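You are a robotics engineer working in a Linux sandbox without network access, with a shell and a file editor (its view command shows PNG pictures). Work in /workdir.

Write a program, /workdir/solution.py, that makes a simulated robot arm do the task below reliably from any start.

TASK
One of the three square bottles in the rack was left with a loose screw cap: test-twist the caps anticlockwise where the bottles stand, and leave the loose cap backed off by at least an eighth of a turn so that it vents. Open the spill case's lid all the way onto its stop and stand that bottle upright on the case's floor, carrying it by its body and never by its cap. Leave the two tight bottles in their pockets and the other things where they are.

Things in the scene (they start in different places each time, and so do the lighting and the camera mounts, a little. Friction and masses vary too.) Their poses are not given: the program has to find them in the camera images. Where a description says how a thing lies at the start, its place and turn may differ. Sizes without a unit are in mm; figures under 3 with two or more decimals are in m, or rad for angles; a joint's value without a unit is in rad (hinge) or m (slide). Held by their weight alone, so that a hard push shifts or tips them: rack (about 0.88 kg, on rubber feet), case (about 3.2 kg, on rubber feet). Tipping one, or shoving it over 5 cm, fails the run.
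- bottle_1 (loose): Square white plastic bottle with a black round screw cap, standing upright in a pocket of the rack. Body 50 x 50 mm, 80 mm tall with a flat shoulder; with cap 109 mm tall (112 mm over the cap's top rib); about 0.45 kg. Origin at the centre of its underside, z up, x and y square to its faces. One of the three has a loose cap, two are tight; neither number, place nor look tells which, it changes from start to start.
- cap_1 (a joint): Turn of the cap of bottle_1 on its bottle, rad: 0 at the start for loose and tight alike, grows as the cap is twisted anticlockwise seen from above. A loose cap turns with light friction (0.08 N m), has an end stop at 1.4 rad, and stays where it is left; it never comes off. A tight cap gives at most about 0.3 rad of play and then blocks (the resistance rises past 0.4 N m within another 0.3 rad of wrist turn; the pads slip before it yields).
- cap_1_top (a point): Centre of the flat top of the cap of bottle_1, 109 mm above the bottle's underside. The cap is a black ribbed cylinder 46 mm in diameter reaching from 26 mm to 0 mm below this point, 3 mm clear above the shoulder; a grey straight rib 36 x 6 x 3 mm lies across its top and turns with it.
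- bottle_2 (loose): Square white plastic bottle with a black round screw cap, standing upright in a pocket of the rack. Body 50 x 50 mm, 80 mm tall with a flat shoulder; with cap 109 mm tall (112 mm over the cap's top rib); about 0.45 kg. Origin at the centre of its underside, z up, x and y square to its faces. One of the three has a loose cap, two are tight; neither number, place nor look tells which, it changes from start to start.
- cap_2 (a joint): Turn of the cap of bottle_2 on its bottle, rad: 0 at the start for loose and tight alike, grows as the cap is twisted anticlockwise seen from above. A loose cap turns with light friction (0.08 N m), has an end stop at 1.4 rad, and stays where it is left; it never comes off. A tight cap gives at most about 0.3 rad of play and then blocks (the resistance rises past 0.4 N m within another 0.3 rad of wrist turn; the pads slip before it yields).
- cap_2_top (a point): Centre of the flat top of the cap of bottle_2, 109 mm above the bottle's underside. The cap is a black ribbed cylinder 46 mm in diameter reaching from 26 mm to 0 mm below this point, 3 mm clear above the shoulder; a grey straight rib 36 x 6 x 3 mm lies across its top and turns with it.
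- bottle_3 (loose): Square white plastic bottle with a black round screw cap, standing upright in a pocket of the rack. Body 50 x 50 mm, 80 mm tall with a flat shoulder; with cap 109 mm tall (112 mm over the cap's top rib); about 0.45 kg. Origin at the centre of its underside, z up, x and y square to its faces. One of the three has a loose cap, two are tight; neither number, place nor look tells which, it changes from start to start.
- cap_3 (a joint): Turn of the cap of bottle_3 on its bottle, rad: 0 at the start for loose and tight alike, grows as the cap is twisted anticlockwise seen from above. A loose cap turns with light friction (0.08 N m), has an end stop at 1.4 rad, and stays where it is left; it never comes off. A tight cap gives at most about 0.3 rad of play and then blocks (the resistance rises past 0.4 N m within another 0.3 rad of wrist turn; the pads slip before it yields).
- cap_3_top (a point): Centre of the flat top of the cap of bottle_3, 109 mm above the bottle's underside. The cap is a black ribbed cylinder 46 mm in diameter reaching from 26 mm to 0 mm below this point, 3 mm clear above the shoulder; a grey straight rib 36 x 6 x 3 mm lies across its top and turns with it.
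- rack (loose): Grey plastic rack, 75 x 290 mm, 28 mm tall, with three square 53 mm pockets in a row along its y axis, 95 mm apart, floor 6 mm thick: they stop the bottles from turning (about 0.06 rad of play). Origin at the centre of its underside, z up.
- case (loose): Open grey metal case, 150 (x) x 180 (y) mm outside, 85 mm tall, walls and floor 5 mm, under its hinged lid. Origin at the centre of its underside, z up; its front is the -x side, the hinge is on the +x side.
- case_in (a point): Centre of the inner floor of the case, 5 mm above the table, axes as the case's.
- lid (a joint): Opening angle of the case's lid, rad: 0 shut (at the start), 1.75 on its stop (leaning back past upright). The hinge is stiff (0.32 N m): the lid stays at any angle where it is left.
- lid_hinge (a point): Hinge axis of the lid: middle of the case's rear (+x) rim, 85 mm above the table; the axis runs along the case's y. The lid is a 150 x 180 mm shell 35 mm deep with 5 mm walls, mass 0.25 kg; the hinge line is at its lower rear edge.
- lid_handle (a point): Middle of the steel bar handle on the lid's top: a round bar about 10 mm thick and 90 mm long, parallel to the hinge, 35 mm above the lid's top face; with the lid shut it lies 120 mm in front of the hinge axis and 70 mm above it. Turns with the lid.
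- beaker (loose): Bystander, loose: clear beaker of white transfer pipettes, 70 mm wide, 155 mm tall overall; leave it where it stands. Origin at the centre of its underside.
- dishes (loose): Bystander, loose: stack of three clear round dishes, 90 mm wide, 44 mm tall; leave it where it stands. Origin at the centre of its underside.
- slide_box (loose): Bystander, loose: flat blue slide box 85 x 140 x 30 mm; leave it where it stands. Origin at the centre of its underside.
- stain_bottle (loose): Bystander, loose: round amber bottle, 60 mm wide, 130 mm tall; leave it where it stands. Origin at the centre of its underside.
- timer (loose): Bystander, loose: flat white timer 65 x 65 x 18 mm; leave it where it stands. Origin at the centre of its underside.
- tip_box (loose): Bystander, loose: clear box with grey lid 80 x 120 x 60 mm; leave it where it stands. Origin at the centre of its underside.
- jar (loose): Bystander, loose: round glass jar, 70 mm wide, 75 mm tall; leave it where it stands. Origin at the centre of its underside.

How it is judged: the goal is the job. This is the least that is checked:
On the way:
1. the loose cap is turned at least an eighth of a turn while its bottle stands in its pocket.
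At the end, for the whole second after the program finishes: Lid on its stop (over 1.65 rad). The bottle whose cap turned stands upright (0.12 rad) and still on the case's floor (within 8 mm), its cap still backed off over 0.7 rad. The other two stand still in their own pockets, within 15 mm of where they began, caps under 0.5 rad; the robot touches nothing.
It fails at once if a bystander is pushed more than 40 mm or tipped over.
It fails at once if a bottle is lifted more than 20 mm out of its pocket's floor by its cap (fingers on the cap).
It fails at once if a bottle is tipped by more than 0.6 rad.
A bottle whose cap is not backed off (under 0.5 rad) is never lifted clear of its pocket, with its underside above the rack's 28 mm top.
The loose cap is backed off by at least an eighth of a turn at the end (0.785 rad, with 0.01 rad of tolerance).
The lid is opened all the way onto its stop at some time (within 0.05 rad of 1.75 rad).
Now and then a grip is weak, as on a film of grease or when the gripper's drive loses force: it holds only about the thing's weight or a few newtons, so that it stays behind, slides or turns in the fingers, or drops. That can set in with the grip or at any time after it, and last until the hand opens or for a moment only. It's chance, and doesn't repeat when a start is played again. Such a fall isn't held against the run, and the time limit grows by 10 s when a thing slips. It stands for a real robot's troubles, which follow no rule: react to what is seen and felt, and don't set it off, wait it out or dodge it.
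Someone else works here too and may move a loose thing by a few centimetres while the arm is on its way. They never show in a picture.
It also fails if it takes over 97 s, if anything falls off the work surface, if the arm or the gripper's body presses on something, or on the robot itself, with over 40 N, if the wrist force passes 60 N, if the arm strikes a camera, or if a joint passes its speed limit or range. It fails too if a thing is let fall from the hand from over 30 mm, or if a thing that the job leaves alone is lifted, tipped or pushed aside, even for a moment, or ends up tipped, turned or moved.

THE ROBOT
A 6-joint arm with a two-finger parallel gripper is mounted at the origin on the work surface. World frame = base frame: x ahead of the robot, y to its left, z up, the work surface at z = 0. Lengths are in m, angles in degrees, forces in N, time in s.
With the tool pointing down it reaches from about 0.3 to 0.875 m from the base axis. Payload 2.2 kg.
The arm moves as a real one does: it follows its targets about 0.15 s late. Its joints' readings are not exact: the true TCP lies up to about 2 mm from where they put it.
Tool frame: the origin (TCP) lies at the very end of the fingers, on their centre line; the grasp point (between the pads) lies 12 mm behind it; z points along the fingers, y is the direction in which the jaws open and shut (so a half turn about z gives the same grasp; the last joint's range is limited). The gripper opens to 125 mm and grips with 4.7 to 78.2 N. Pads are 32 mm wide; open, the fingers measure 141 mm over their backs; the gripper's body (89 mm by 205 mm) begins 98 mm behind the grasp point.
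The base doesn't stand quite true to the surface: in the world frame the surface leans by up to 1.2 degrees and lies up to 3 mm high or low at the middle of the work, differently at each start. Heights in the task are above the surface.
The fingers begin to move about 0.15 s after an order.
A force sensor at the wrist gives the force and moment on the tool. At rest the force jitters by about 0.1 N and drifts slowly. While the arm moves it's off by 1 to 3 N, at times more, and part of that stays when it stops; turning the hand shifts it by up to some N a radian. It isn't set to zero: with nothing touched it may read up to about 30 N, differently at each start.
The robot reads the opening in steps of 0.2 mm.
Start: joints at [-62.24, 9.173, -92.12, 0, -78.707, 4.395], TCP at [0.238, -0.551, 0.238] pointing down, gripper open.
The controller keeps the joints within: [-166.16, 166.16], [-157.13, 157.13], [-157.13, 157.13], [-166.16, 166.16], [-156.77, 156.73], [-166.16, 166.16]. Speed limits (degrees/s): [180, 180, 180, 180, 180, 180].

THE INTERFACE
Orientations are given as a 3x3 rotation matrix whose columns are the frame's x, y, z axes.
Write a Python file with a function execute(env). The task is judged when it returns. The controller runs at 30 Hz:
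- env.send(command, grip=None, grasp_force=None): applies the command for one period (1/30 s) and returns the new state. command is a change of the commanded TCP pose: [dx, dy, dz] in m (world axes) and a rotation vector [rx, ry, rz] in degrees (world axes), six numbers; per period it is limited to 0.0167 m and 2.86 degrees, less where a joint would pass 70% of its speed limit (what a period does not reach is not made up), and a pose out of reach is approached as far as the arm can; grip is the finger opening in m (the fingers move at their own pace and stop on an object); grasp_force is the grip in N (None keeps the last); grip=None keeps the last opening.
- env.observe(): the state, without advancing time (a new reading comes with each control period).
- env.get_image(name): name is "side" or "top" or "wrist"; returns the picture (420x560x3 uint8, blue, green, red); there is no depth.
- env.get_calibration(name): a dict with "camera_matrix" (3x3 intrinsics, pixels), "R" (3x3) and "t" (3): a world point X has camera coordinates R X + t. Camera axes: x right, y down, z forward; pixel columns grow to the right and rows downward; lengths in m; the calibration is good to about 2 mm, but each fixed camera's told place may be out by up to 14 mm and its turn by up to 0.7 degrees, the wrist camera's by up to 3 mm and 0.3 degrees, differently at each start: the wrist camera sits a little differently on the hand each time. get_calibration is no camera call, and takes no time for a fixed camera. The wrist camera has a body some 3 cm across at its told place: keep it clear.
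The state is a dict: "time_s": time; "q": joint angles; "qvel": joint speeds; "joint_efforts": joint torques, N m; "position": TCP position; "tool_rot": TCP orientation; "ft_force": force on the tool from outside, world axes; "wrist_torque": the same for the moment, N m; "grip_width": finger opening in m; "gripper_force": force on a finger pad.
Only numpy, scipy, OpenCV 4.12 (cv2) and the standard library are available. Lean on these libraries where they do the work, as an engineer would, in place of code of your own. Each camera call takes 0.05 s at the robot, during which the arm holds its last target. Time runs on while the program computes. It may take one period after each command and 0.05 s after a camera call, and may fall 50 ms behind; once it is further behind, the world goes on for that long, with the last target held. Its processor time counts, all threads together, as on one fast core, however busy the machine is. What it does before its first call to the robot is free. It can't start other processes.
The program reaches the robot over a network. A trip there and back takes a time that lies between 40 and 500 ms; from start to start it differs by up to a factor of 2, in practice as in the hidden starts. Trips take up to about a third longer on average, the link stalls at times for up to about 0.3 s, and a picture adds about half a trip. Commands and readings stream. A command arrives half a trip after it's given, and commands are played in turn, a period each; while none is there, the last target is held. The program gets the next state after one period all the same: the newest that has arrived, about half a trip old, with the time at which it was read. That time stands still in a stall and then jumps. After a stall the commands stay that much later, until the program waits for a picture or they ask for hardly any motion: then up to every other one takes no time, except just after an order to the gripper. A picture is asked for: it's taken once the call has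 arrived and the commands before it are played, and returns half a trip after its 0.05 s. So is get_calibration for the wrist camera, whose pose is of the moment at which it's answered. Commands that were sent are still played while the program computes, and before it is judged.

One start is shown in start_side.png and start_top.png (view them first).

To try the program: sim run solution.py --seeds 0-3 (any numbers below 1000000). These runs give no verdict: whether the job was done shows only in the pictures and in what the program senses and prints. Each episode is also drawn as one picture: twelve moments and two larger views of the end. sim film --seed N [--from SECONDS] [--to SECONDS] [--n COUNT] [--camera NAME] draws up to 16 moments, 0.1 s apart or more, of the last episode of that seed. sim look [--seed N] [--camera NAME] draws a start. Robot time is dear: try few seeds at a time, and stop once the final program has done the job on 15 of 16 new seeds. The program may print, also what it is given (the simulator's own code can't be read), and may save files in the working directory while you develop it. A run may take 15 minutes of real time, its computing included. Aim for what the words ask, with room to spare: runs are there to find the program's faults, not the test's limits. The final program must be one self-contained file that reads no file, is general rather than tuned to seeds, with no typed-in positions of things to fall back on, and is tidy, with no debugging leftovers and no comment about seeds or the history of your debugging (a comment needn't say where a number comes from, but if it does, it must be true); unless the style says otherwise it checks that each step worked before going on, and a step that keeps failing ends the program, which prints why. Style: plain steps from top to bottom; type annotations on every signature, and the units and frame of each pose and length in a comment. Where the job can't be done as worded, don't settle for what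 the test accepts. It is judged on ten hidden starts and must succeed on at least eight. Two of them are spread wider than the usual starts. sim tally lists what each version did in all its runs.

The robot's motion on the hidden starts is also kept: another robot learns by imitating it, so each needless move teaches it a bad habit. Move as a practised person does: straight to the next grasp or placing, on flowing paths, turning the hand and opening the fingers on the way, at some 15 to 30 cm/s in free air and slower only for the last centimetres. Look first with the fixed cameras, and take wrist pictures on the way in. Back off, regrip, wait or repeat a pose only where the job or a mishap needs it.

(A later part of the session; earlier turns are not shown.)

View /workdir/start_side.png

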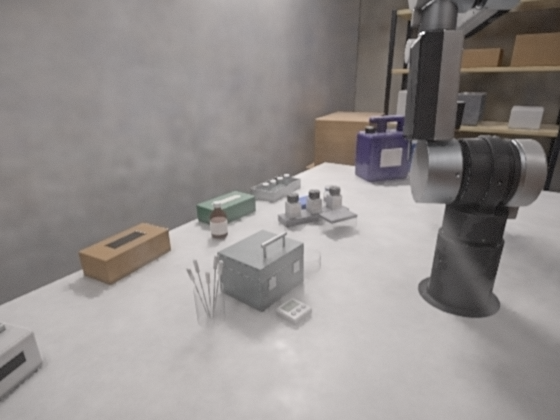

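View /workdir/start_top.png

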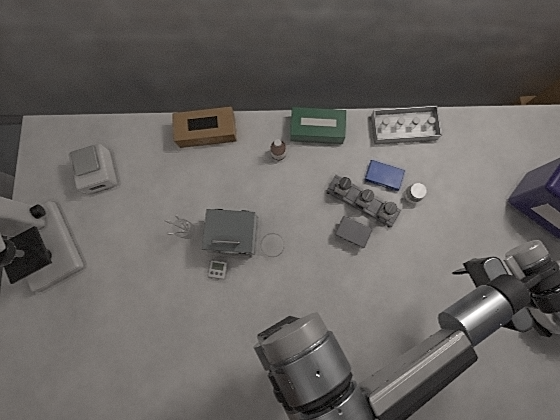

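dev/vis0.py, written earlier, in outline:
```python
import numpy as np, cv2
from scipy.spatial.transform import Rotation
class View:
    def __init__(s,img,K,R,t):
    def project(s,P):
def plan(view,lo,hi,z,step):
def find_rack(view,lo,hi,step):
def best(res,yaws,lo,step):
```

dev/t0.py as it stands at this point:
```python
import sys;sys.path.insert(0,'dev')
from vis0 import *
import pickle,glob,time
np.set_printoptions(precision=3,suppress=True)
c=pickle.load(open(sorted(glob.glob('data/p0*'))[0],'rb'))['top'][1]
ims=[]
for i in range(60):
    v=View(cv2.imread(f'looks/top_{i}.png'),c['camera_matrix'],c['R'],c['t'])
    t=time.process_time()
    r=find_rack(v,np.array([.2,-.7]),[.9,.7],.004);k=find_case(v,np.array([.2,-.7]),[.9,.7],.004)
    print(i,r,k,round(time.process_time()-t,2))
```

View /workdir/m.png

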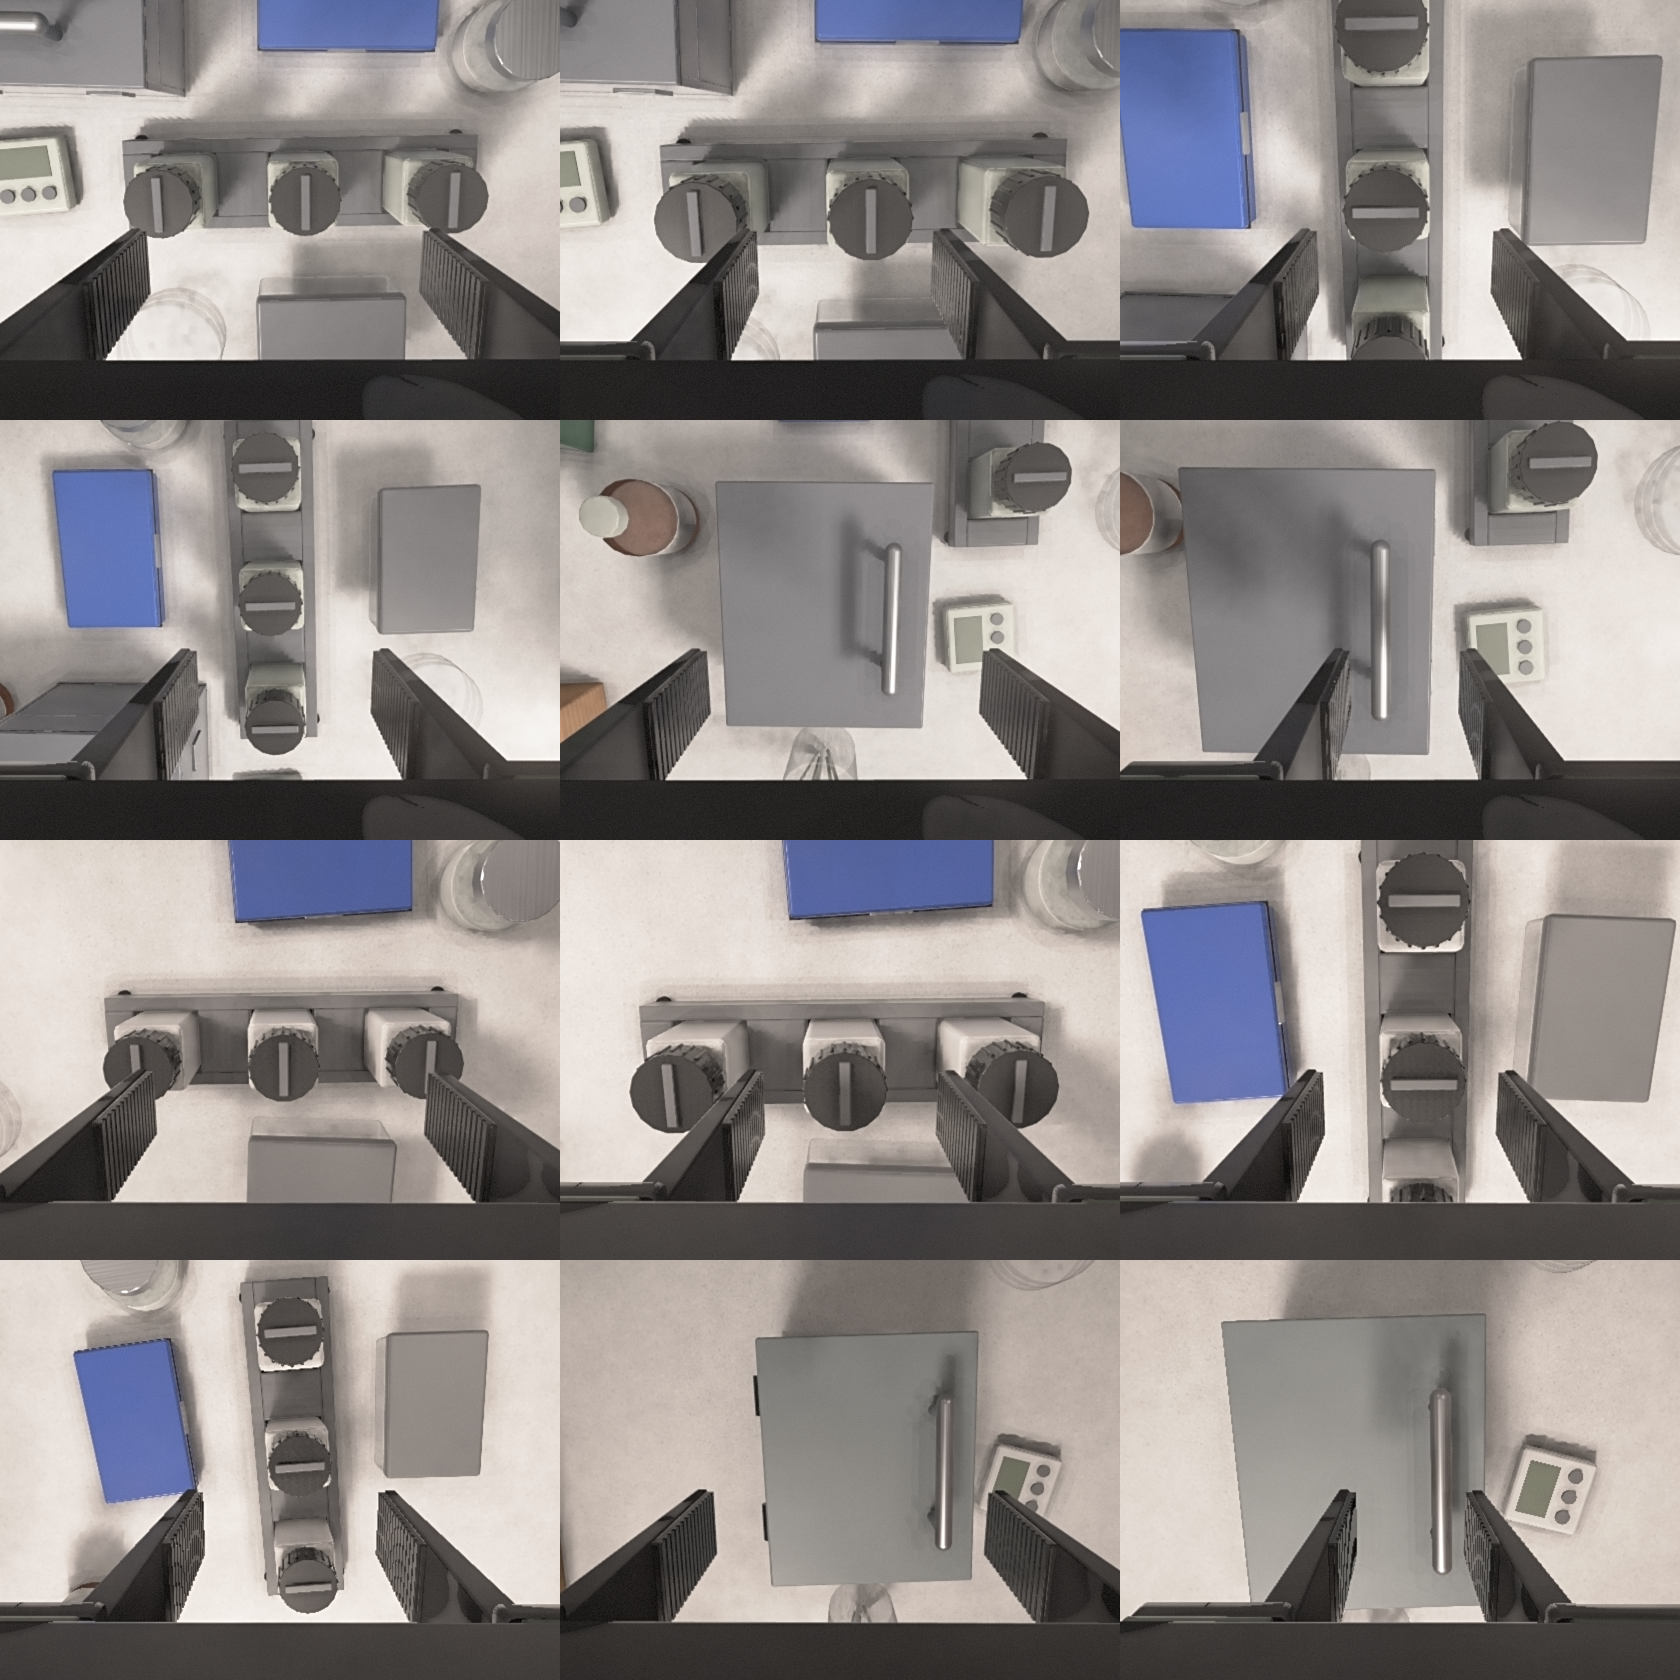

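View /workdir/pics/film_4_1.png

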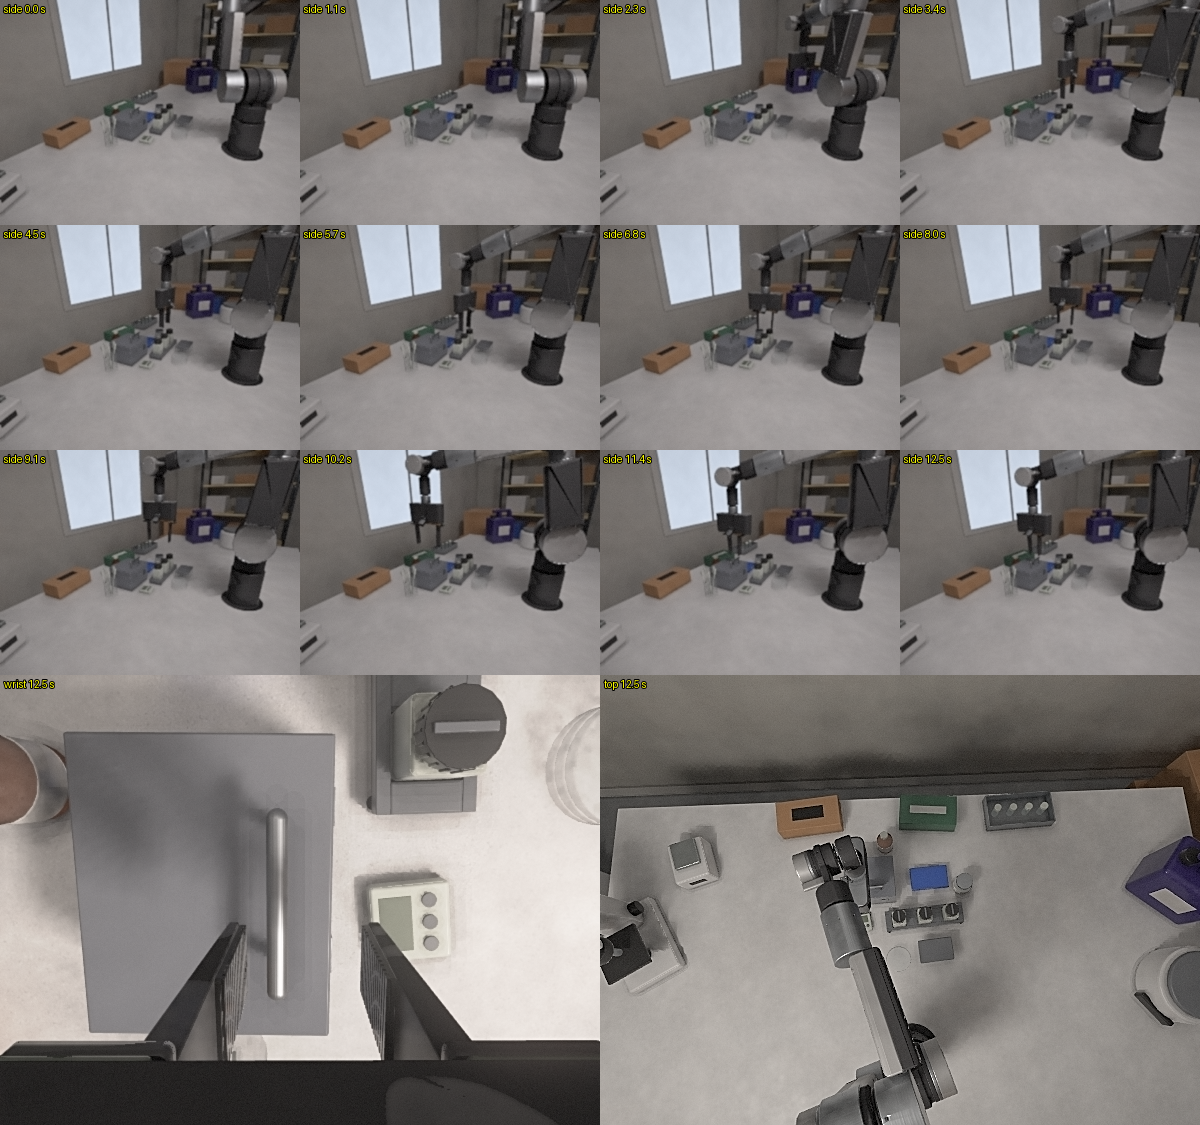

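```bash
cd /workdir; for s in $(seq 12 39); do f=$(sim look --seed $s --camera wrist | cut -d' ' -f2); mv $f looks/wrist_$s.png; done
cat > dev/t2.py <<'E'
import sys;sys.path.insert(0,'dev')
from vis0 import *
import pickle,glob
from scipy.optimize import least_squares
np.set_printoptions(precision=4,suppress=True,linewidth=200)
S=[]
for f in sorted(glob.glob('data/r_*')):
    d=pickle.load(open(f,'rb'));S+=[l[3] for l in d['log']]
q=np.radians([s['q'] for s in S]);P=np.array([s['position'] for s in S]);Z=np.array([s['tool_rot'][:,2] for s in S])
def f(x):
    a,b,h,L,o,r0=x
    r=r0+a*np.sin(q[:,1])+b*np.sin(q[:,1]-q[:,2]);z=h+a*np.cos(q[:,1])+b*np.cos(q[:,1]-q[:,2])
    return (np.c_[r*np.cos(q[:,0])-o*np.sin(q[:,0]),r*np.sin(q[:,0])+o*np.cos(q[:,0]),z]+L*Z-P).ravel()
r=least_squares(f,[.4,.4,.3,.3,0,0]);print(r.x,abs(r.fun).max())
c,s=d['cal']['wrist'][0];R=np.array(c['R'])@s['tool_rot'];t=np.array(c['R'])@s['position']+c['t']
im=np.median([cv2.imread(f'looks/wrist_{i}.png') for i in range(40)],0).astype(np.uint8)
v=View(im,c['camera_matrix'],R,t)
out=[]
for im in (im,cv2.imread('looks/wrist_6.png')):
    big=cv2.resize((255*(im/255)**.6).astype(np.uint8),None,fx=3,fy=3,interpolation=cv2.INTER_CUBIC)
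    def L(a,b):
        p=(v.project(np.array([a,b])/1000)+.5)*3-.5;cv2.line(big,tuple(np.round(p[0]).astype(int).tolist()),tuple(np.round(p[1]).astype(int).tolist()),(0,0,255),1)
    for k in (1,-1):
        L((-16,62.5*k,0),(16,62.5*k,0));L((-16,62.5*k,0),(-16,62.5*k,-60));L((16,70.5*k,0),(16,70.5*k,-100));L((16,62.5*k,0),(16,62.5*k,-60))
    L((44.5,-100,-110),(44.5,100,-110))
    out.append(big[600:])
cv2.imwrite('m.png',np.vstack(out))
E
python3 dev/t2.py
```

View /workdir/m.png

```text
[ 0.4039  0.5438  0.3358  0.3894 -0.046   0.0006] 0.0005874326696616305
```

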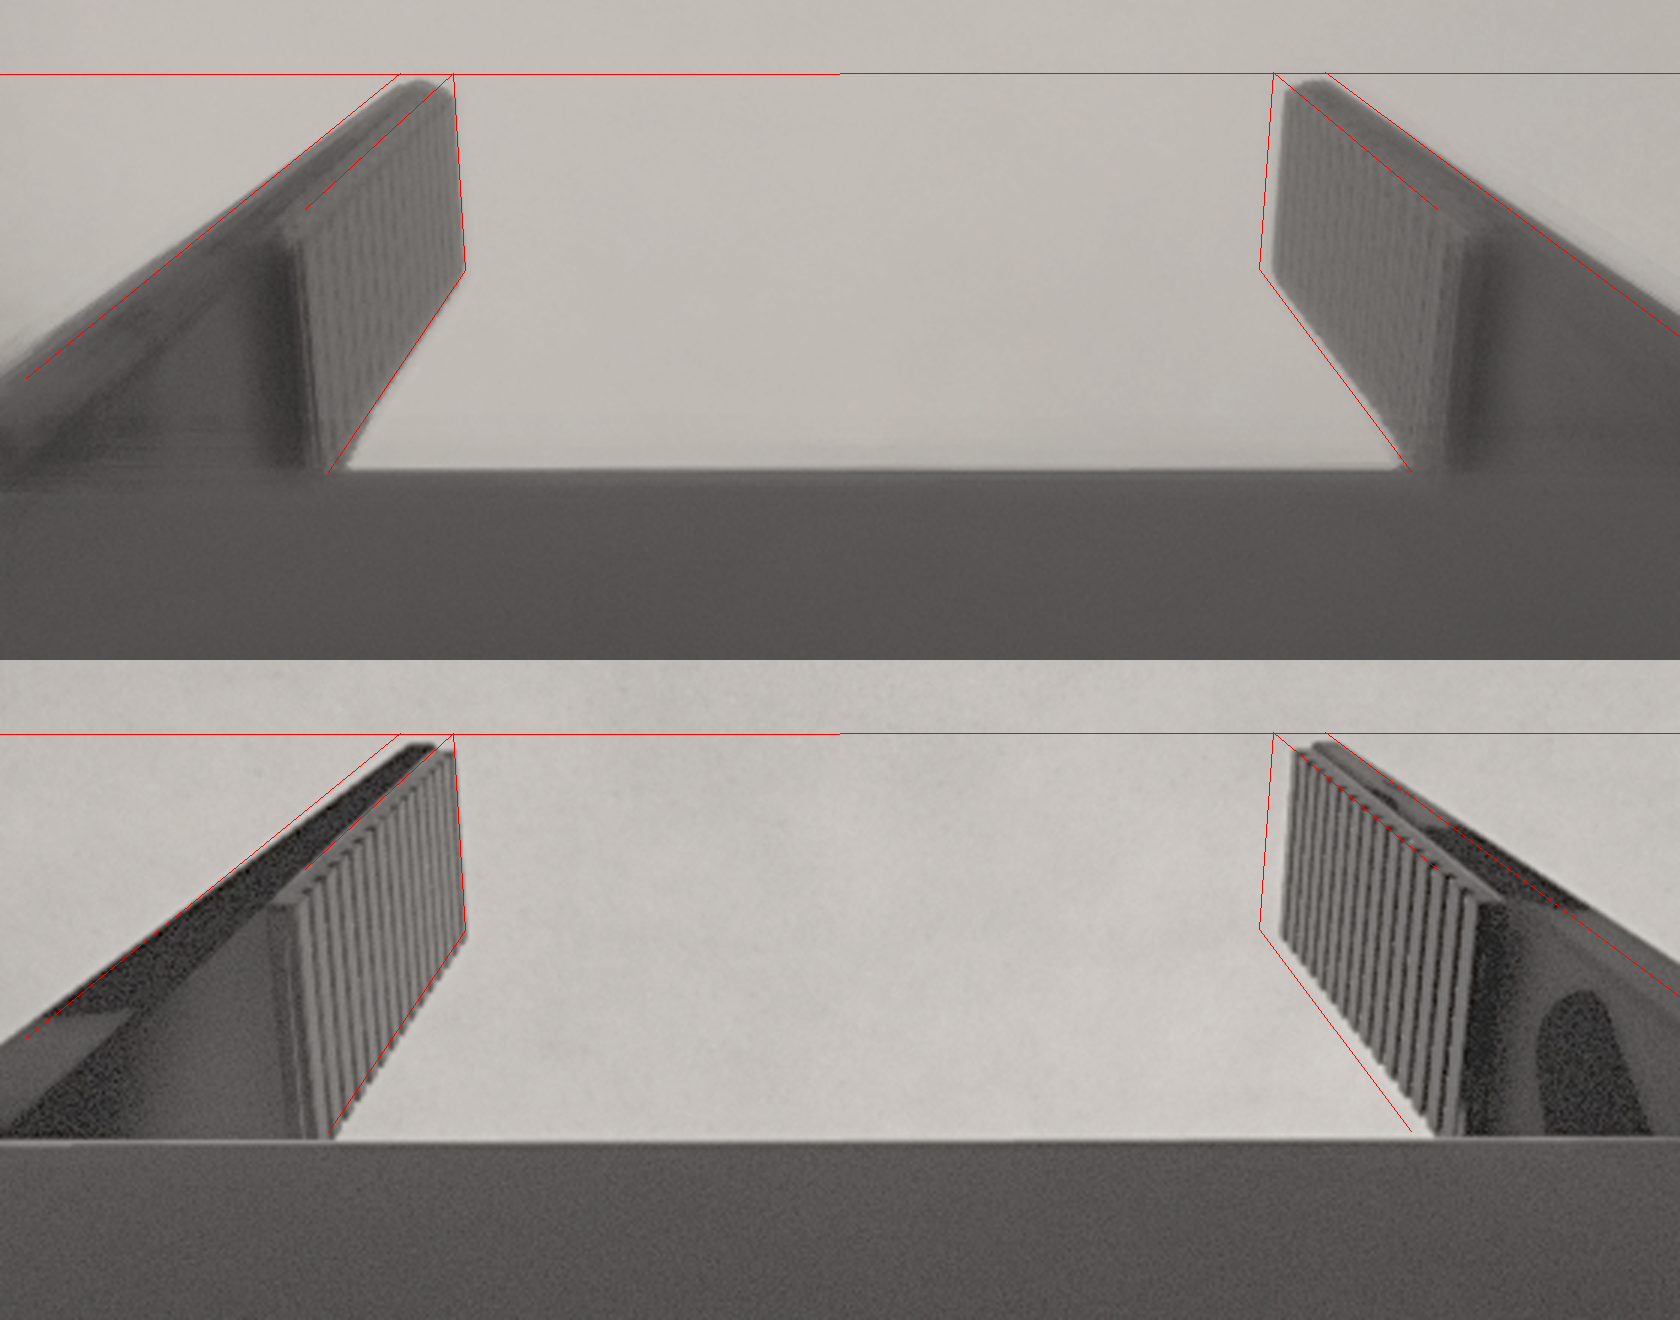

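```bash
cd /workdir; cat > dev/a_vision.py <<'E'
"""Find the loose cap by feel, vent it, open the spill case and stand that bottle inside.

Lengths are in m, angles in rad, forces in N, moments in N m and times in s. Points are in the
world (base) frame unless a comment names another. A "pose" is [x, y, z, yaw]: the origin of a
thing (the centre of its underside) or the TCP of the downward hand, and its turn about world z.
"""
from __future__ import annotations

from typing import Any, Callable, Sequence

import cv2
import numpy as np
from scipy.ndimage import gaussian_filter1d, map_coordinates, uniform_filter1d
from scipy.optimize import least_squares
from scipy.spatial.transform import Rotation

Array = np.ndarray
Vector = Sequence[float] | np.ndarray

# Bottle and rack: m, in the bottle's frame.
BOTTLE_WIDTH = 0.050
CAP_RADIUS = 0.023
CAP_BOTTOM = 0.083
CAP_TOP = 0.109
RIB_TOP = 0.112
POCKET_PITCH = 0.095
POCKET_FLOOR = 0.006  # m above the surface

# Case: m and rad, in the case's frame.
CASE_HALF_X = 0.075
CASE_HALF_Y = 0.090
CASE_WALL = 0.005
CASE_RIM = 0.085
LID_TOP = 0.120
HINGE = np.array([0.075, 0.0, 0.085])
HANDLE = np.array([-0.045, 0.0, 0.155])  # with the lid shut
LID_STOP = 1.75


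class StepFailed(Exception):
    """A step did not work and cannot be put right."""


# ---------------------------------------------------------------- geometry

def to_world(pose: Array, points: Vector) -> Array:
    """Points (m) in the frame of `pose` -> world frame."""
    return Rotation.from_euler("z", pose[3]).apply(points) + pose[:3]


def to_local(pose: Array, points: Vector) -> Array:
    """Points (m) in the world frame -> frame of `pose`."""
    return Rotation.from_euler("z", -pose[3]).apply(points - pose[:3])


def offset(pose: Array, point: Vector, turn: float = 0.0) -> Array:
    """World pose of `point` (m, frame of `pose`), turned on by `turn` (rad)."""
    return np.append(to_world(pose, point), pose[3] + turn)


def on_lid(points: Vector, angle: float) -> Array:
    """Where points of the shut lid (m, case frame) lie when it is `angle` (rad) open."""
    return Rotation.from_euler("y", angle).apply(points - HINGE) + HINGE


def wrap(angle: float, period: float) -> float:
    """The equivalent of `angle` (rad) that is nearest to zero."""
    return (angle + period / 2) % period - period / 2


# ---------------------------------------------------------------- pictures

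class View:
    """A picture and its camera: a point X (m) has the camera coordinates rot @ X + shift."""

    def __init__(self, image: Array, matrix: Array, rot: Array, shift: Array,
                 clear: Array | None = None) -> None:
        self.image = image.astype(np.float32)
        self.grey = cv2.cvtColor(self.image, cv2.COLOR_BGR2GRAY)
        self.projection = np.asarray(matrix) @ np.column_stack([rot, shift])
        self.eye = -np.asarray(rot).T @ shift  # m, the camera's place
        self.clear = np.ones_like(self.grey) if clear is None else clear  # 0 behind the hand

    def project(self, points: Array) -> Array:
        """Points (m) -> pixels (column, row)."""
        rays = points @ self.projection[:, :3].T + self.projection[:, 3]
        return rays[..., :2] / rays[..., 2:]


def sample(layer: Array, pixels: Array) -> Array:
    """Values of a one-channel picture at pixels (column, row); 0 outside it."""
    return map_coordinates(layer, [pixels[..., 1], pixels[..., 0]], order=1)


class Plan:
    """A view redrawn from straight above, true to scale on the level of `centre`."""

    def __init__(self, view: View, centre: Vector, half: Vector, step: float) -> None:
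        # centre: m, world; half: m along world x and y; step: m per cell.
        self.step = step
        self.corner = np.subtract(centre[:2], half)
        self.size = tuple(int(2 * h / step) + 1 for h in half)
        to_pixels = view.projection @ [[step, 0, self.corner[0]], [0, step, self.corner[1]],
                                       [0, 0, centre[2]], [0, 0, 1]]
        flags = cv2.INTER_LINEAR | cv2.WARP_INVERSE_MAP
        clear = cv2.warpPerspective(view.clear, to_pixels, self.size, flags=flags)
        colour = cv2.warpPerspective(np.log(view.image + 20), to_pixels, self.size, flags=flags,
                                     borderMode=cv2.BORDER_REPLICATE)
        colour = cv2.GaussianBlur(colour, (0, 0), 0.8)
        colour -= np.median(colour[::4, ::4], axis=(0, 1))
        grey = colour.mean(axis=2)
        slope = (cv2.Sobel(grey, -1, 1, 0) + 1j * cv2.Sobel(grey, -1, 0, 1)) / 8
        self.edges = clear * slope / (abs(slope) + 0.03)  # x + iy, towards the brighter side
        self.dark = clear * np.clip(-grey, -0.5, 0.7)
        self.tint = clear * np.ptp(colour, axis=2)

    def stencil(self, reach: float, yaw: float) -> tuple[Array, Array]:
        """Coordinates (m) of the cells of a square kernel, in axes turned by `yaw` (rad)."""
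        n = int(reach / self.step)
        rows, columns = np.mgrid[-n:n + 1, -n:n + 1]
        cells = (columns + 1j * rows) * self.step * np.exp(-1j * yaw)
        return cells.real, cells.imag

    def best(self, scores: list[Array], yaws: Array, z: float) -> tuple[Array, float]:
        """World pose at height `z` (m) of the highest score, one map per yaw, and that score."""
        stack = np.array(scores)
        k, row, column = np.unravel_index(stack.argmax(), stack.shape)
        x, y = self.corner + self.step * np.array([column, row])
        return np.array([x, y, z, yaws[k]]), float(stack.max())


def match(layer: Array, kernel: Array) -> Array:
    """Correlate a layer of a plan with a kernel of unit weight."""
    return cv2.filter2D(layer.astype(np.float32), -1, kernel / np.abs(kernel).sum(),
                        borderType=cv2.BORDER_CONSTANT)


def cap_scores(plan: Plan) -> Array:
    """How much each cell looks like the middle of a cap: a dark, colourless disc."""
    u, v = plan.stencil(1.5 * CAP_RADIUS, 0.0)
    radius = np.hypot(u, v)
    ring = np.exp(-((radius - CAP_RADIUS) / plan.step) ** 2)
    outline = match(plan.edges.real, ring * u) + match(plan.edges.imag, ring * v)
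    return 0.64 * outline + 0.5 * match(plan.dark - plan.tint, 1.0 * (radius < CAP_RADIUS))


def rack_scores(plan: Plan, yaws: Array) -> list[Array]:
    """How much each cell looks like the middle one of three caps in a row, per yaw (rad)."""
    caps = cv2.GaussianBlur(cap_scores(plan), (0, 0), 0.003 / plan.step)
    scores = []
    for yaw in yaws:
        dx, dy = np.array([-np.sin(yaw), np.cos(yaw)]) * POCKET_PITCH / plan.step
        row = np.array([cv2.warpAffine(caps, np.array([[1, 0, k * dx], [0, 1, k * dy]]), plan.size)
                        for k in (-1, 0, 1)])
        scores.append((row.min(axis=0) + row.mean(axis=0)) / 2)
    return scores


def case_scores(plan: Plan, yaws: Array, shut: bool) -> list[Array]:
    """How much each cell looks like the middle of the case's outline, per yaw (rad)."""
    lines = plan.edges ** 2 / (abs(plan.edges) + 1e-6)  # the same for either side bright
    plain_grey = np.minimum(plan.dark, 0.2) - 0.5 * abs(plan.edges) - plan.tint
    scores = []
    for yaw in yaws:
        u, v = plan.stencil(0.125, yaw)
        du, dv = abs(u) - CASE_HALF_X, abs(v) - CASE_HALF_Y
        outline = (np.exp(-(du / plan.step) ** 2) * (dv < 0)
                   - np.exp(-(dv / plan.step) ** 2) * (du < 0))
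        scores.append(match((lines * np.exp(-2j * yaw)).real, outline))
    if shut:
        inside = match(plain_grey, 1.0 * (np.hypot(*plan.stencil(0.07, 0.0)) < 0.065))
        scores = [score + inside for score in scores]
    return scores


# An outline is an array of rows [point, next point, sign]: short pieces of edge (m) that run
# anticlockwise round a face as the camera sees it. The sign is +1 where the face is darker than
# what surrounds it, -1 where it is brighter and 0 where it may be either.

def polyline(corners: Sequence[Vector] | Array, sign: float, spacing: float) -> Array:
    """Outline through `corners` (m), in pieces of about `spacing` (m)."""
    pieces = []
    for start, end in zip(corners[:-1], corners[1:]):
        count = max(1, round(np.linalg.norm(np.subtract(end, start)) / spacing))
        points = np.linspace(start, end, count + 1)
        pieces.append(np.column_stack([points[:-1], points[1:], np.full(count, sign)]))
    return np.vstack(pieces)


def rectangle(half_x: float, half_y: float, z: float) -> Array:
    """Corners (m) of a level rectangle, anticlockwise from above, the first one repeated."""
    return np.array([[i * half_x, j * half_y, z]
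                     for i, j in ((1, 1), (-1, 1), (-1, -1), (1, -1), (1, 1))])


def fit_outline(view: View, outline: Array, guess: Array, slack: Vector,
                reaches: Sequence[int]) -> tuple[Array, float]:
    """Pose at which an outline (m, own frame) lies on the picture's edges, and the share that does.

    `slack` (m, m, m, rad) is how unsure the guess is; each round searches `reach` pixels across.
    """
    middles, sign = (outline[:, :3] + outline[:, 3:6]) / 2, outline[:, 6:]
    pose, share = guess, 0.0
    for reach in reaches:
        pixels = view.project(to_world(pose, middles))
        along = view.project(to_world(pose, outline[:, 3:6])) - pixels
        outward = along[:, ::-1] * [-1, 1] / np.linalg.norm(along, axis=1, keepdims=True)
        steps = np.arange(-reach - 2, reach + 2.1, 0.25)
        probes = pixels[:, None] + steps[:, None] * outward[:, None]
        slope = 4 * gaussian_filter1d(sample(view.grey, probes), 3, order=1, mode="nearest")
        strength = np.where(sign == 0, abs(slope), sign * slope)
        strength *= np.exp(-0.5 * (steps / reach) ** 2)
        visible = sample(view.clear, probes).min(axis=1) > 0.5
        used = visible & (strength.max(axis=1) > 1.5)
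        if used.sum() < 10:
            return guess, 0.0
        found = pixels + steps[strength.argmax(axis=1), None] * outward

        def misfit(trial: Array) -> Array:
            gaps = ((view.project(to_world(trial, middles)) - found) * outward).sum(axis=1)
            return np.append(gaps[used], (trial - guess) / slack)

        fit = least_squares(misfit, pose, loss="cauchy", f_scale=reach / 4, x_scale=slack,
                            max_nfev=12)
        pose, share = fit.x, float((abs(fit.fun[:-4]) < 1.5).sum() / visible.sum())
    return pose, share


def fingertip_outline(width: float) -> Array:
    """Outline (m, tool frame) of the pads, `width` (m) apart, as the wrist camera sees them."""
    y = width / 2
    chains = np.array([[[-0.0155, y, -0.045], [-0.0155, y, -0.006]],
                       [[-0.014, y, -0.003], [0.014, y, -0.003]],
                       [[0.0155, y + 0.003, -0.003], [0.0155, y + 0.007, -0.003]]])
    mirrored = chains[:, ::-1] * [1, -1, 1]
    return np.vstack([polyline(chain[::-1], 1, 0.002) for chain in (*chains, *mirrored)])


def cap_outline(view: View, bottle: Array, rib: float) -> Array:
    """Outline (m, bottle frame) of a cap whose rib has the world direction `rib` (rad)."""
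    angles = np.linspace(0, 2 * np.pi, 49)
    circle = CAP_RADIUS * np.column_stack([np.cos(angles), np.sin(angles), 0 * angles])
    rim = polyline(circle, 1, 1.0)
    faces_camera = rim[:, :2] @ to_local(bottle, view.eye)[:2] > CAP_RADIUS ** 2
    rim[:, 2] = rim[:, 5] = np.where(faces_camera, CAP_BOTTOM, CAP_TOP)
    bar = to_world(np.array([0, 0, 0, rib - bottle[3]]), rectangle(0.018, 0.003, RIB_TOP))
    return np.vstack([rim, polyline(bar, -1, 0.0015)])


def rib_direction(view: View, bottle: Array) -> float:
    """World direction (rad, modulo a half turn) of the bright rib on a bottle's cap."""
    yaws = np.radians(np.arange(0, 180, 1.5))
    along, across = np.meshgrid(np.linspace(-0.016, 0.016, 17), [-0.007, -0.002, 0, 0.002, 0.007])
    spots = (along + 1j * across) * np.exp(1j * yaws)[:, None, None]
    points = bottle[:3] + np.stack([spots.real, spots.imag, np.full(spots.shape, RIB_TOP)], -1)
    contrast = sample(view.grey, view.project(points)).mean(axis=2) @ [-1.5, 1, 1, 1, -1.5]
    return float(yaws[gaussian_filter1d(contrast, 2, mode="wrap").argmax()])


def survey(view: View) -> tuple[Array, Array]:
    """Rough world poses of the middle bottle and of the shut case, from the top camera."""
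    middle, half = (0.55, 0.0), (0.35, 0.70)  # m, world: all that the arm reaches ahead of it
    plan = Plan(view, (*middle, LID_TOP), half, 0.004)
    yaws = np.radians(np.arange(-90, 90, 3))
    rack, rack_score = plan.best(rack_scores(plan, yaws), yaws, POCKET_FLOOR)
    yaws = np.radians(np.arange(-48, 49, 4))
    case, case_score = plan.best(case_scores(plan, yaws, shut=True), yaws, 0.0)
    DBG("survey", rack, rack_score, case, case_score)
    if min(rack_score, case_score) < 0.2:
        raise StepFailed("the top camera does not show both the bottles and the case")
    return rack, case


def locate_bottle(view: View, guess: Array, reach: float) -> tuple[Array, float] | None:
    """World pose of the upright bottle within `reach` (m) of a guess, and its rib's direction."""
    plan = Plan(view, to_world(guess, (0, 0, CAP_TOP)), (reach + 0.03, reach + 0.03), 0.001)
    scores = cap_scores(plan)
    scores[:30] = scores[-30:] = scores[:, :30] = scores[:, -30:] = -1
    bottle, _ = plan.best([scores], guess[3:], guess[2])
    for reaches in ((5,), (3, 2)):
        outline = cap_outline(view, bottle, rib_direction(view, bottle))
        fitted, share = fit_outline(view, outline, bottle, (0.005, 0.005, 0.005, 0.1), reaches)
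        bottle = np.append(fitted[:3], guess[3])
    DBG("bottle", bottle, share, rib_direction(view, bottle))
    return (bottle, rib_direction(view, bottle)) if share > 0.6 else None


def locate_rack(view: View, guess: Array) -> Array | None:
    """World pose of the middle bottle's pocket, with the rack's yaw, from a wrist picture."""
    plan = Plan(view, to_world(guess, (0, 0, CAP_TOP)), (0.2, 0.2), 0.002)
    yaws = guess[3] + np.radians(np.arange(-24, 25, 2))
    rack, score = plan.best(rack_scores(plan, yaws), yaws, guess[2])
    for reaches in ((6, 4), (3, 2)):
        outlines = []
        for y in (-POCKET_PITCH, 0.0, POCKET_PITCH):
            bottle = offset(rack, (0, y, 0))
            outline = cap_outline(view, bottle, rib_direction(view, bottle))
            outlines.append(outline + [0, y, 0, 0, y, 0, 0])
        rack, share = fit_outline(view, np.vstack(outlines), rack, (0.01, 0.01, 0.01, 0.1), reaches)
    DBG("rack", rack, score, share)
    return rack if share > 0.5 else None


def locate_shut_case(view: View, guess: Array) -> Array | None:
    """World pose of the shut case, from a wrist picture."""
    plan = Plan(view, to_world(guess, (0, 0, LID_TOP)), (0.18, 0.18), 0.002)
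    yaws = guess[3] + np.radians(np.arange(-20, 21, 2))
    case, score = plan.best(case_scores(plan, yaws, shut=True), yaws, guess[2])
    outline = polyline(rectangle(CASE_HALF_X, CASE_HALF_Y, LID_TOP), 0, 0.004)
    case, share = fit_outline(view, outline, case, (0.01, 0.01, 0.01, 0.1), (8, 4, 2))
    DBG("case", case, score, share)
    return case if share > 0.6 else None
E
cat > dev/dbg.py <<'E'

def DBG(*a):
    np.set_printoptions(precision=4,suppress=True,linewidth=200)
    print(' #',*[round(float(x),4) if isinstance(x,(float,np.floating)) else x for x in a])
E
cat > dev/t3.py <<'E'
exec(open('dev/a_vision.py').read()+open('dev/dbg.py').read())
import pickle,glob,time
d=pickle.load(open(sorted(glob.glob('data/p0*'))[0],'rb'));c=d['top'][1]
t=time.process_time()
for i in range(60):
    print(i,end='');survey(View(cv2.imread(f'looks/top_{i}.png'),c['camera_matrix'],c['R'],c['t']))
print((time.process_time()-t)/60)
c=d['wrist'][1];s=d['s'];K=c['camera_matrix']
d=pickle.load(open(sorted(glob.glob('data/r_*'))[0],'rb'));c,s=d['cal']['wrist'][0]
R=np.array(c['R'])@s['tool_rot'];t=np.array(c['R'])@s['position']+c['t']
A=np.array([np.r_[fit_outline(View(cv2.imread(f'looks/wrist_{i}.png'),K,R,t),fingertip_outline(.125),np.zeros(4),(.003,.003,.003,.005),(12,5,2))] for i in range(40)])
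print(A[:14]*1000,A.mean(0)*1000,A.std(0)*1000,A[:,4].min(),np.linalg.norm(A[:,:3]-A.mean(0)[:3],axis=1).max())
for f,(rk,cs) in zip(sorted(glob.glob('data/r_*')),[([.472,-.048,.006,.07],[.604,.144,0,.05]),([.544,-.184,.006,.17],[.556,.284,0,.1])]):
    d=pickle.load(open(f,'rb'))
    e,sh=fit_outline(View(d['pics'][1][1],K,R,t),fingertip_outline(.125),np.zeros(4),(.003,.003,.003,.005),(12,5,2));print(e,sh)
    R2=R@Rotation.from_euler('z',e[3]).as_matrix();t2=t+R@e[:3]
    for k,(n,im,s,_) in enumerate(d['pics'][2:]):
        cl=np.ones((420,560),np.float32);cl[335:]=0;v=View(im,K,R2,t2);w=s['grip_width']/2
        for sg in (1,-1):
            cv2.fillConvexPoly(cl,cv2.convexHull(v.project(np.array([[x,sg*y,z] for x in(-.017,.018) for y in (w-.001,w+.01) for z in (.001,-.11)])).astype(np.int32)),0)
        Rw=R2@s['tool_rot'].T;v=View(im,K,Rw,t2-Rw@s['position'],cl)
        t0=time.process_time()
        if k<4:
            r=locate_rack(v,np.array(rk));print(time.process_time()-t0)
            for y in (-.095,0,.095): locate_bottle(v,offset(r,(0,y,0)),.005)
        else: locate_shut_case(v,np.array(cs))
        print(time.process_time()-t0)
E
python3 dev/t3.py
```

```text
0 # survey [ 0.552  -0.2     0.006  -0.2094] 0.9423 [0.548  0.124  0.     0.0698] 0.3753
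1 # survey [ 0.488  -0.076   0.006   0.1047] 0.8771 [0.616  0.12   0.     0.0698] 0.3994
2 # survey [ 0.536  -0.18    0.006   0.1571] 0.9122 [0.556  0.276  0.     0.0698] 0.5754
3 # survey [ 0.544  -0.196   0.006   0.4712] 0.9045 [ 0.532   0.104   0.     -0.1396] 0.4912
4 # survey [ 0.516  -0.148   0.006  -0.2094] 0.9908 [ 0.58    0.124   0.     -0.2094] 0.4414
5 # survey [ 0.588  -0.052   0.006   0.4712] 0.9193 [0.568 0.216 0.    0.   ] 0.5335
6 # survey [ 0.52   -0.168   0.006  -0.3142] 0.9343 [0.564 0.304 0.    0.   ] 0.4488
7 # survey [ 0.476  -0.116   0.006  -0.3665] 0.9071 [ 0.472   0.264   0.     -0.0698] 0.4881
8 # survey [ 0.56   -0.12    0.006  -0.1047] 0.9503 [ 0.512   0.296   0.     -0.2094] 0.5591
9 # survey [ 0.588  -0.22    0.006   0.2618] 0.9403 [0.524  0.12   0.     0.1396] 0.3947
10 # survey [ 0.604  -0.172   0.006  -0.4712] 0.9424 [ 0.54    0.196   0.     -0.1396] 0.4518
11 # survey [ 0.436  -0.304   0.006  -0.6807] 0.8214 [0.44 0.24 0.   0.  ] 0.4952
12 # survey [ 0.6    -0.224   0.006  -0.3665] 0.7883 [ 0.532   0.328   0.     -0.1396] 0.5108
13 # survey [ 0.5    -0.192   0.006  -0.1047] 0.8373 [0.56  0.216 0.    0.   ] 0.4675
14 # survey [ 0.572  -0.156   0.006   0.1571] 0.8033 [0.648  0.168  0.     0.1396] 0.5721
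15 # survey [ 0.556  -0.044   0.006  -0.1571] 0.6912 [ 0.528   0.272   0.     -0.0698] 0.4942
16 # survey [ 0.412  -0.204   0.006  -0.1047] 0.6924 [0.608 0.172 0.    0.   ] 0.4359
17 # survey [ 0.568  -0.212   0.006  -0.5236] 0.9066 [ 0.504   0.16    0.     -0.1396] 0.4467
18 # survey [ 0.608  -0.252   0.006  -0.5236] 0.9645 [0.664  0.264  0.     0.1396] 0.4267
19 # survey [ 0.552  -0.14    0.006  -0.4189] 0.7523 [0.468 0.176 0.    0.   ] 0.4305
20 # survey [ 0.472  -0.156   0.006  -0.4189] 0.764 [0.444  0.228  0.     0.0698] 0.5182
21 # survey [ 0.532  -0.208   0.006  -0.1047] 0.9515 [0.556 0.196 0.    0.   ] 0.4683
22 # survey [ 0.544  -0.216   0.006  -0.2094] 0.9453 [0.524  0.128  0.     0.1396] 0.5042
23 # survey [ 0.568  -0.176   0.006  -0.3142] 0.7668 [0.604  0.168  0.     0.1396] 0.553
24 # survey [ 0.48   -0.128   0.006  -0.2094] 0.8427 [ 0.512   0.18    0.     -0.1396] 0.4365
25 # survey [ 0.576  -0.16    0.006   0.2094] 0.6257 [0.484  0.328  0.     0.1396] 0.4435
26 # survey [ 0.596  -0.26    0.006  -0.3665] 0.9251 [0.512  0.172  0.     0.0698] 0.4624
27 # survey [ 0.576  -0.184   0.006  -0.1047] 0.8592 [ 0.568   0.096   0.     -0.2094] 0.5765
28 # survey [ 0.6    -0.144   0.006  -0.3142] 0.778 [ 0.556   0.188   0.     -0.0698] 0.5483
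29 # survey [ 0.588  -0.268   0.006  -0.4712] 0.9625 [0.508 0.12  0.    0.   ] 0.5207
30 # survey [ 0.6    -0.2     0.006   0.1047] 0.8382 [ 0.552   0.18    0.     -0.0698] 0.5414
31 # survey [ 0.544 -0.232  0.006  0.   ] 0.9453 [0.46   0.244  0.     0.1396] 0.4211
32 # survey [ 0.616  -0.064   0.006  -0.2618] 0.9092 [0.532  0.316  0.     0.1396] 0.5377
33 # survey [ 0.592  -0.136   0.006  -0.3665] 0.8816 [0.496 0.228 0.    0.   ] 0.4338
34 # survey [ 0.6   -0.068  0.006  0.   ] 0.7377 [ 0.492   0.3     0.     -0.0698] 0.4944
35 # survey [ 0.48  -0.184  0.006  0.   ] 0.8908 [0.592 0.276 0.    0.   ] 0.3258
36 # survey [ 0.512  -0.248   0.006  -0.6283] 0.9014 [0.572 0.288 0.    0.   ] 0.532
37 # survey [ 0.5    -0.248   0.006  -0.2094] 0.9169 [ 0.468   0.148   0.     -0.0698] 0.4435
38 # survey [ 0.472  -0.24    0.006  -0.2094] 0.8088 [ 0.576   0.08    0.     -0.2094] 0.5151
39 # survey [ 0.444  -0.172   0.006  -0.2094] 0.7364 [0.56   0.244  0.     0.1396] 0.519
40 # survey [ 0.508  -0.192   0.006  -0.4189] 0.8521 [ 0.616   0.108   0.     -0.0698] 0.4794
41 # survey [ 0.576  -0.128   0.006  -0.1571] 0.7734 [ 0.612   0.28    0.     -0.2094] 0.4291
42 # survey [ 0.516  -0.208   0.006   0.0524] 0.7061 [ 0.6     0.144   0.     -0.0698] 0.5088
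43 # survey [ 0.588  -0.232   0.006   0.0524] 0.9892 [0.576 0.096 0.    0.   ] 0.4442
44 # survey [ 0.496  -0.164   0.006  -0.0524] 0.9034 [ 0.496   0.176   0.     -0.0698] 0.4908
45 # survey [ 0.464  -0.244   0.006  -0.2618] 0.9336 [0.572  0.208  0.     0.0698] 0.4285
46 # survey [ 0.592  -0.104   0.006   0.3142] 0.9373 [0.584  0.276  0.     0.2094] 0.4169
47 # survey [ 0.532  -0.164   0.006  -0.1047] 0.886 [0.556  0.292  0.     0.2094] 0.4436
48 # survey [ 0.544  -0.284   0.006  -0.4189] 0.9394 [ 0.512   0.244   0.     -0.1396] 0.4842
49 # survey [ 0.596 -0.26   0.006  0.   ] 0.9686 [0.58   0.12   0.     0.1396] 0.4664
50 # survey [ 0.568  -0.148   0.006   0.5236] 0.9077 [0.536  0.252  0.     0.0698] 0.3687
51 # survey [ 0.584  -0.08    0.006   0.3665] 0.8648 [0.552  0.2    0.     0.1396] 0.3919
52 # survey [ 0.58   -0.092   0.006  -0.4189] 0.8457 [0.472 0.136 0.    0.   ] 0.4374
53 # survey [ 0.548  -0.168   0.006   0.4189] 0.7824 [0.62   0.18   0.     0.2094] 0.5032
54 # survey [ 0.6    -0.24    0.006  -0.1047] 0.8534 [ 0.5     0.3     0.     -0.1396] 0.4466
55 # survey [ 0.488  -0.12    0.006  -0.2618] 0.9086 [ 0.56    0.22    0.     -0.0698] 0.443
56 # survey [ 0.52   -0.24    0.006   0.4189] 0.7465 [ 0.628   0.212   0.     -0.1396] 0.4102
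57 # survey [ 0.5    -0.3     0.006  -0.0524] 0.9617 [0.628 0.116 0.    0.   ] 0.4952
58 # survey [ 0.428  -0.192   0.006  -0.2094] 0.8831 [ 0.592   0.192   0.     -0.2094] 0.3424
59 # survey [ 0.496  -0.136   0.006  -0.2094] 0.9563 [0.584  0.26   0.     0.1396] 0.571
0.25121900765
[[  -1.0168    1.4005   -0.4593   -4.1255 1000.    ]
 [  -0.6031   -1.3119   -0.0994   -1.3215 1000.    ]
 [  -1.5437    1.3731    0.7732    3.6661 1000.    ]
 [   0.7285    0.6659   -0.9421   -1.8914 1000.    ]
 [   1.3061    0.7588    2.6114   -2.5972 1000.    ]
 [   2.8403    1.5428    1.4035    2.2529 1000.    ]
 [   0.3775    1.5858   -1.8905   -1.5303 1000.    ]
 [   0.4283    0.0419   -0.5229   -2.5192 1000.    ]
 [  -0.1184   -0.0868   -0.4748    3.9491 1000.    ]
 [   0.7404    2.0801   -0.3495    0.7826 1000.    ]
 [  -0.9828   -1.2699    1.7766   -1.5258 1000.    ]
 [  -1.6233    1.9698    1.3057    2.9049 1000.    ]
 [   1.4803    0.3749   -1.6257    0.5568 1000.    ]
 [   0.6902    2.4919   -1.012     2.0678 1000.    ]] [   0.3357    0.7022    0.04      0.4615 1000.    ] [1.3576 1.1944 1.2673 2.5416 0.    ] 1.0 0.0037815237985554142
[-0.0006 -0.0013 -0.0001 -0.0014] 1.0
 # rack [ 0.4841 -0.067   0.0087  0.0843] 0.4212 0.9789
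0.08591389700000107
 # bottle [ 0.4919 -0.1622  0.0074  0.0843] 1.0 0.1047
 # bottle [ 0.4831 -0.0673  0.0044  0.0843] 0.9423 0.0785
 # bottle [0.4749 0.0287 0.0047 0.0843] 0.989 0.0785
0.1616438500000008
 # rack [ 0.4846 -0.0671  0.0085  0.0843] 0.3712 0.9765
0.08222583299999897
 # bottle [ 0.4922 -0.1625  0.0071  0.0843] 0.9808 0.0785
 # bottle [ 0.4837 -0.0673  0.005   0.0843] 0.9519 0.0785
 # bottle [0.4757 0.0287 0.0053 0.0843] 1.0 0.0785
0.16575647300000185
 # rack [ 0.4902 -0.0735  0.0102  0.1358] 0.1868 0.3315
0.09591823000000232
Traceback (most recent call last):
  File "/workdir/dev/t3.py", line 25, in <module>
    for y in (-.095,0,.095): locate_bottle(v,offset(r,(0,y,0)),.005)
                                             ~~~~~~^^^^^^^^^^^
  File "<string>", line 58, in offset
  File "<string>", line 48, in to_world
TypeError: 'NoneType' object is not subscriptable
```

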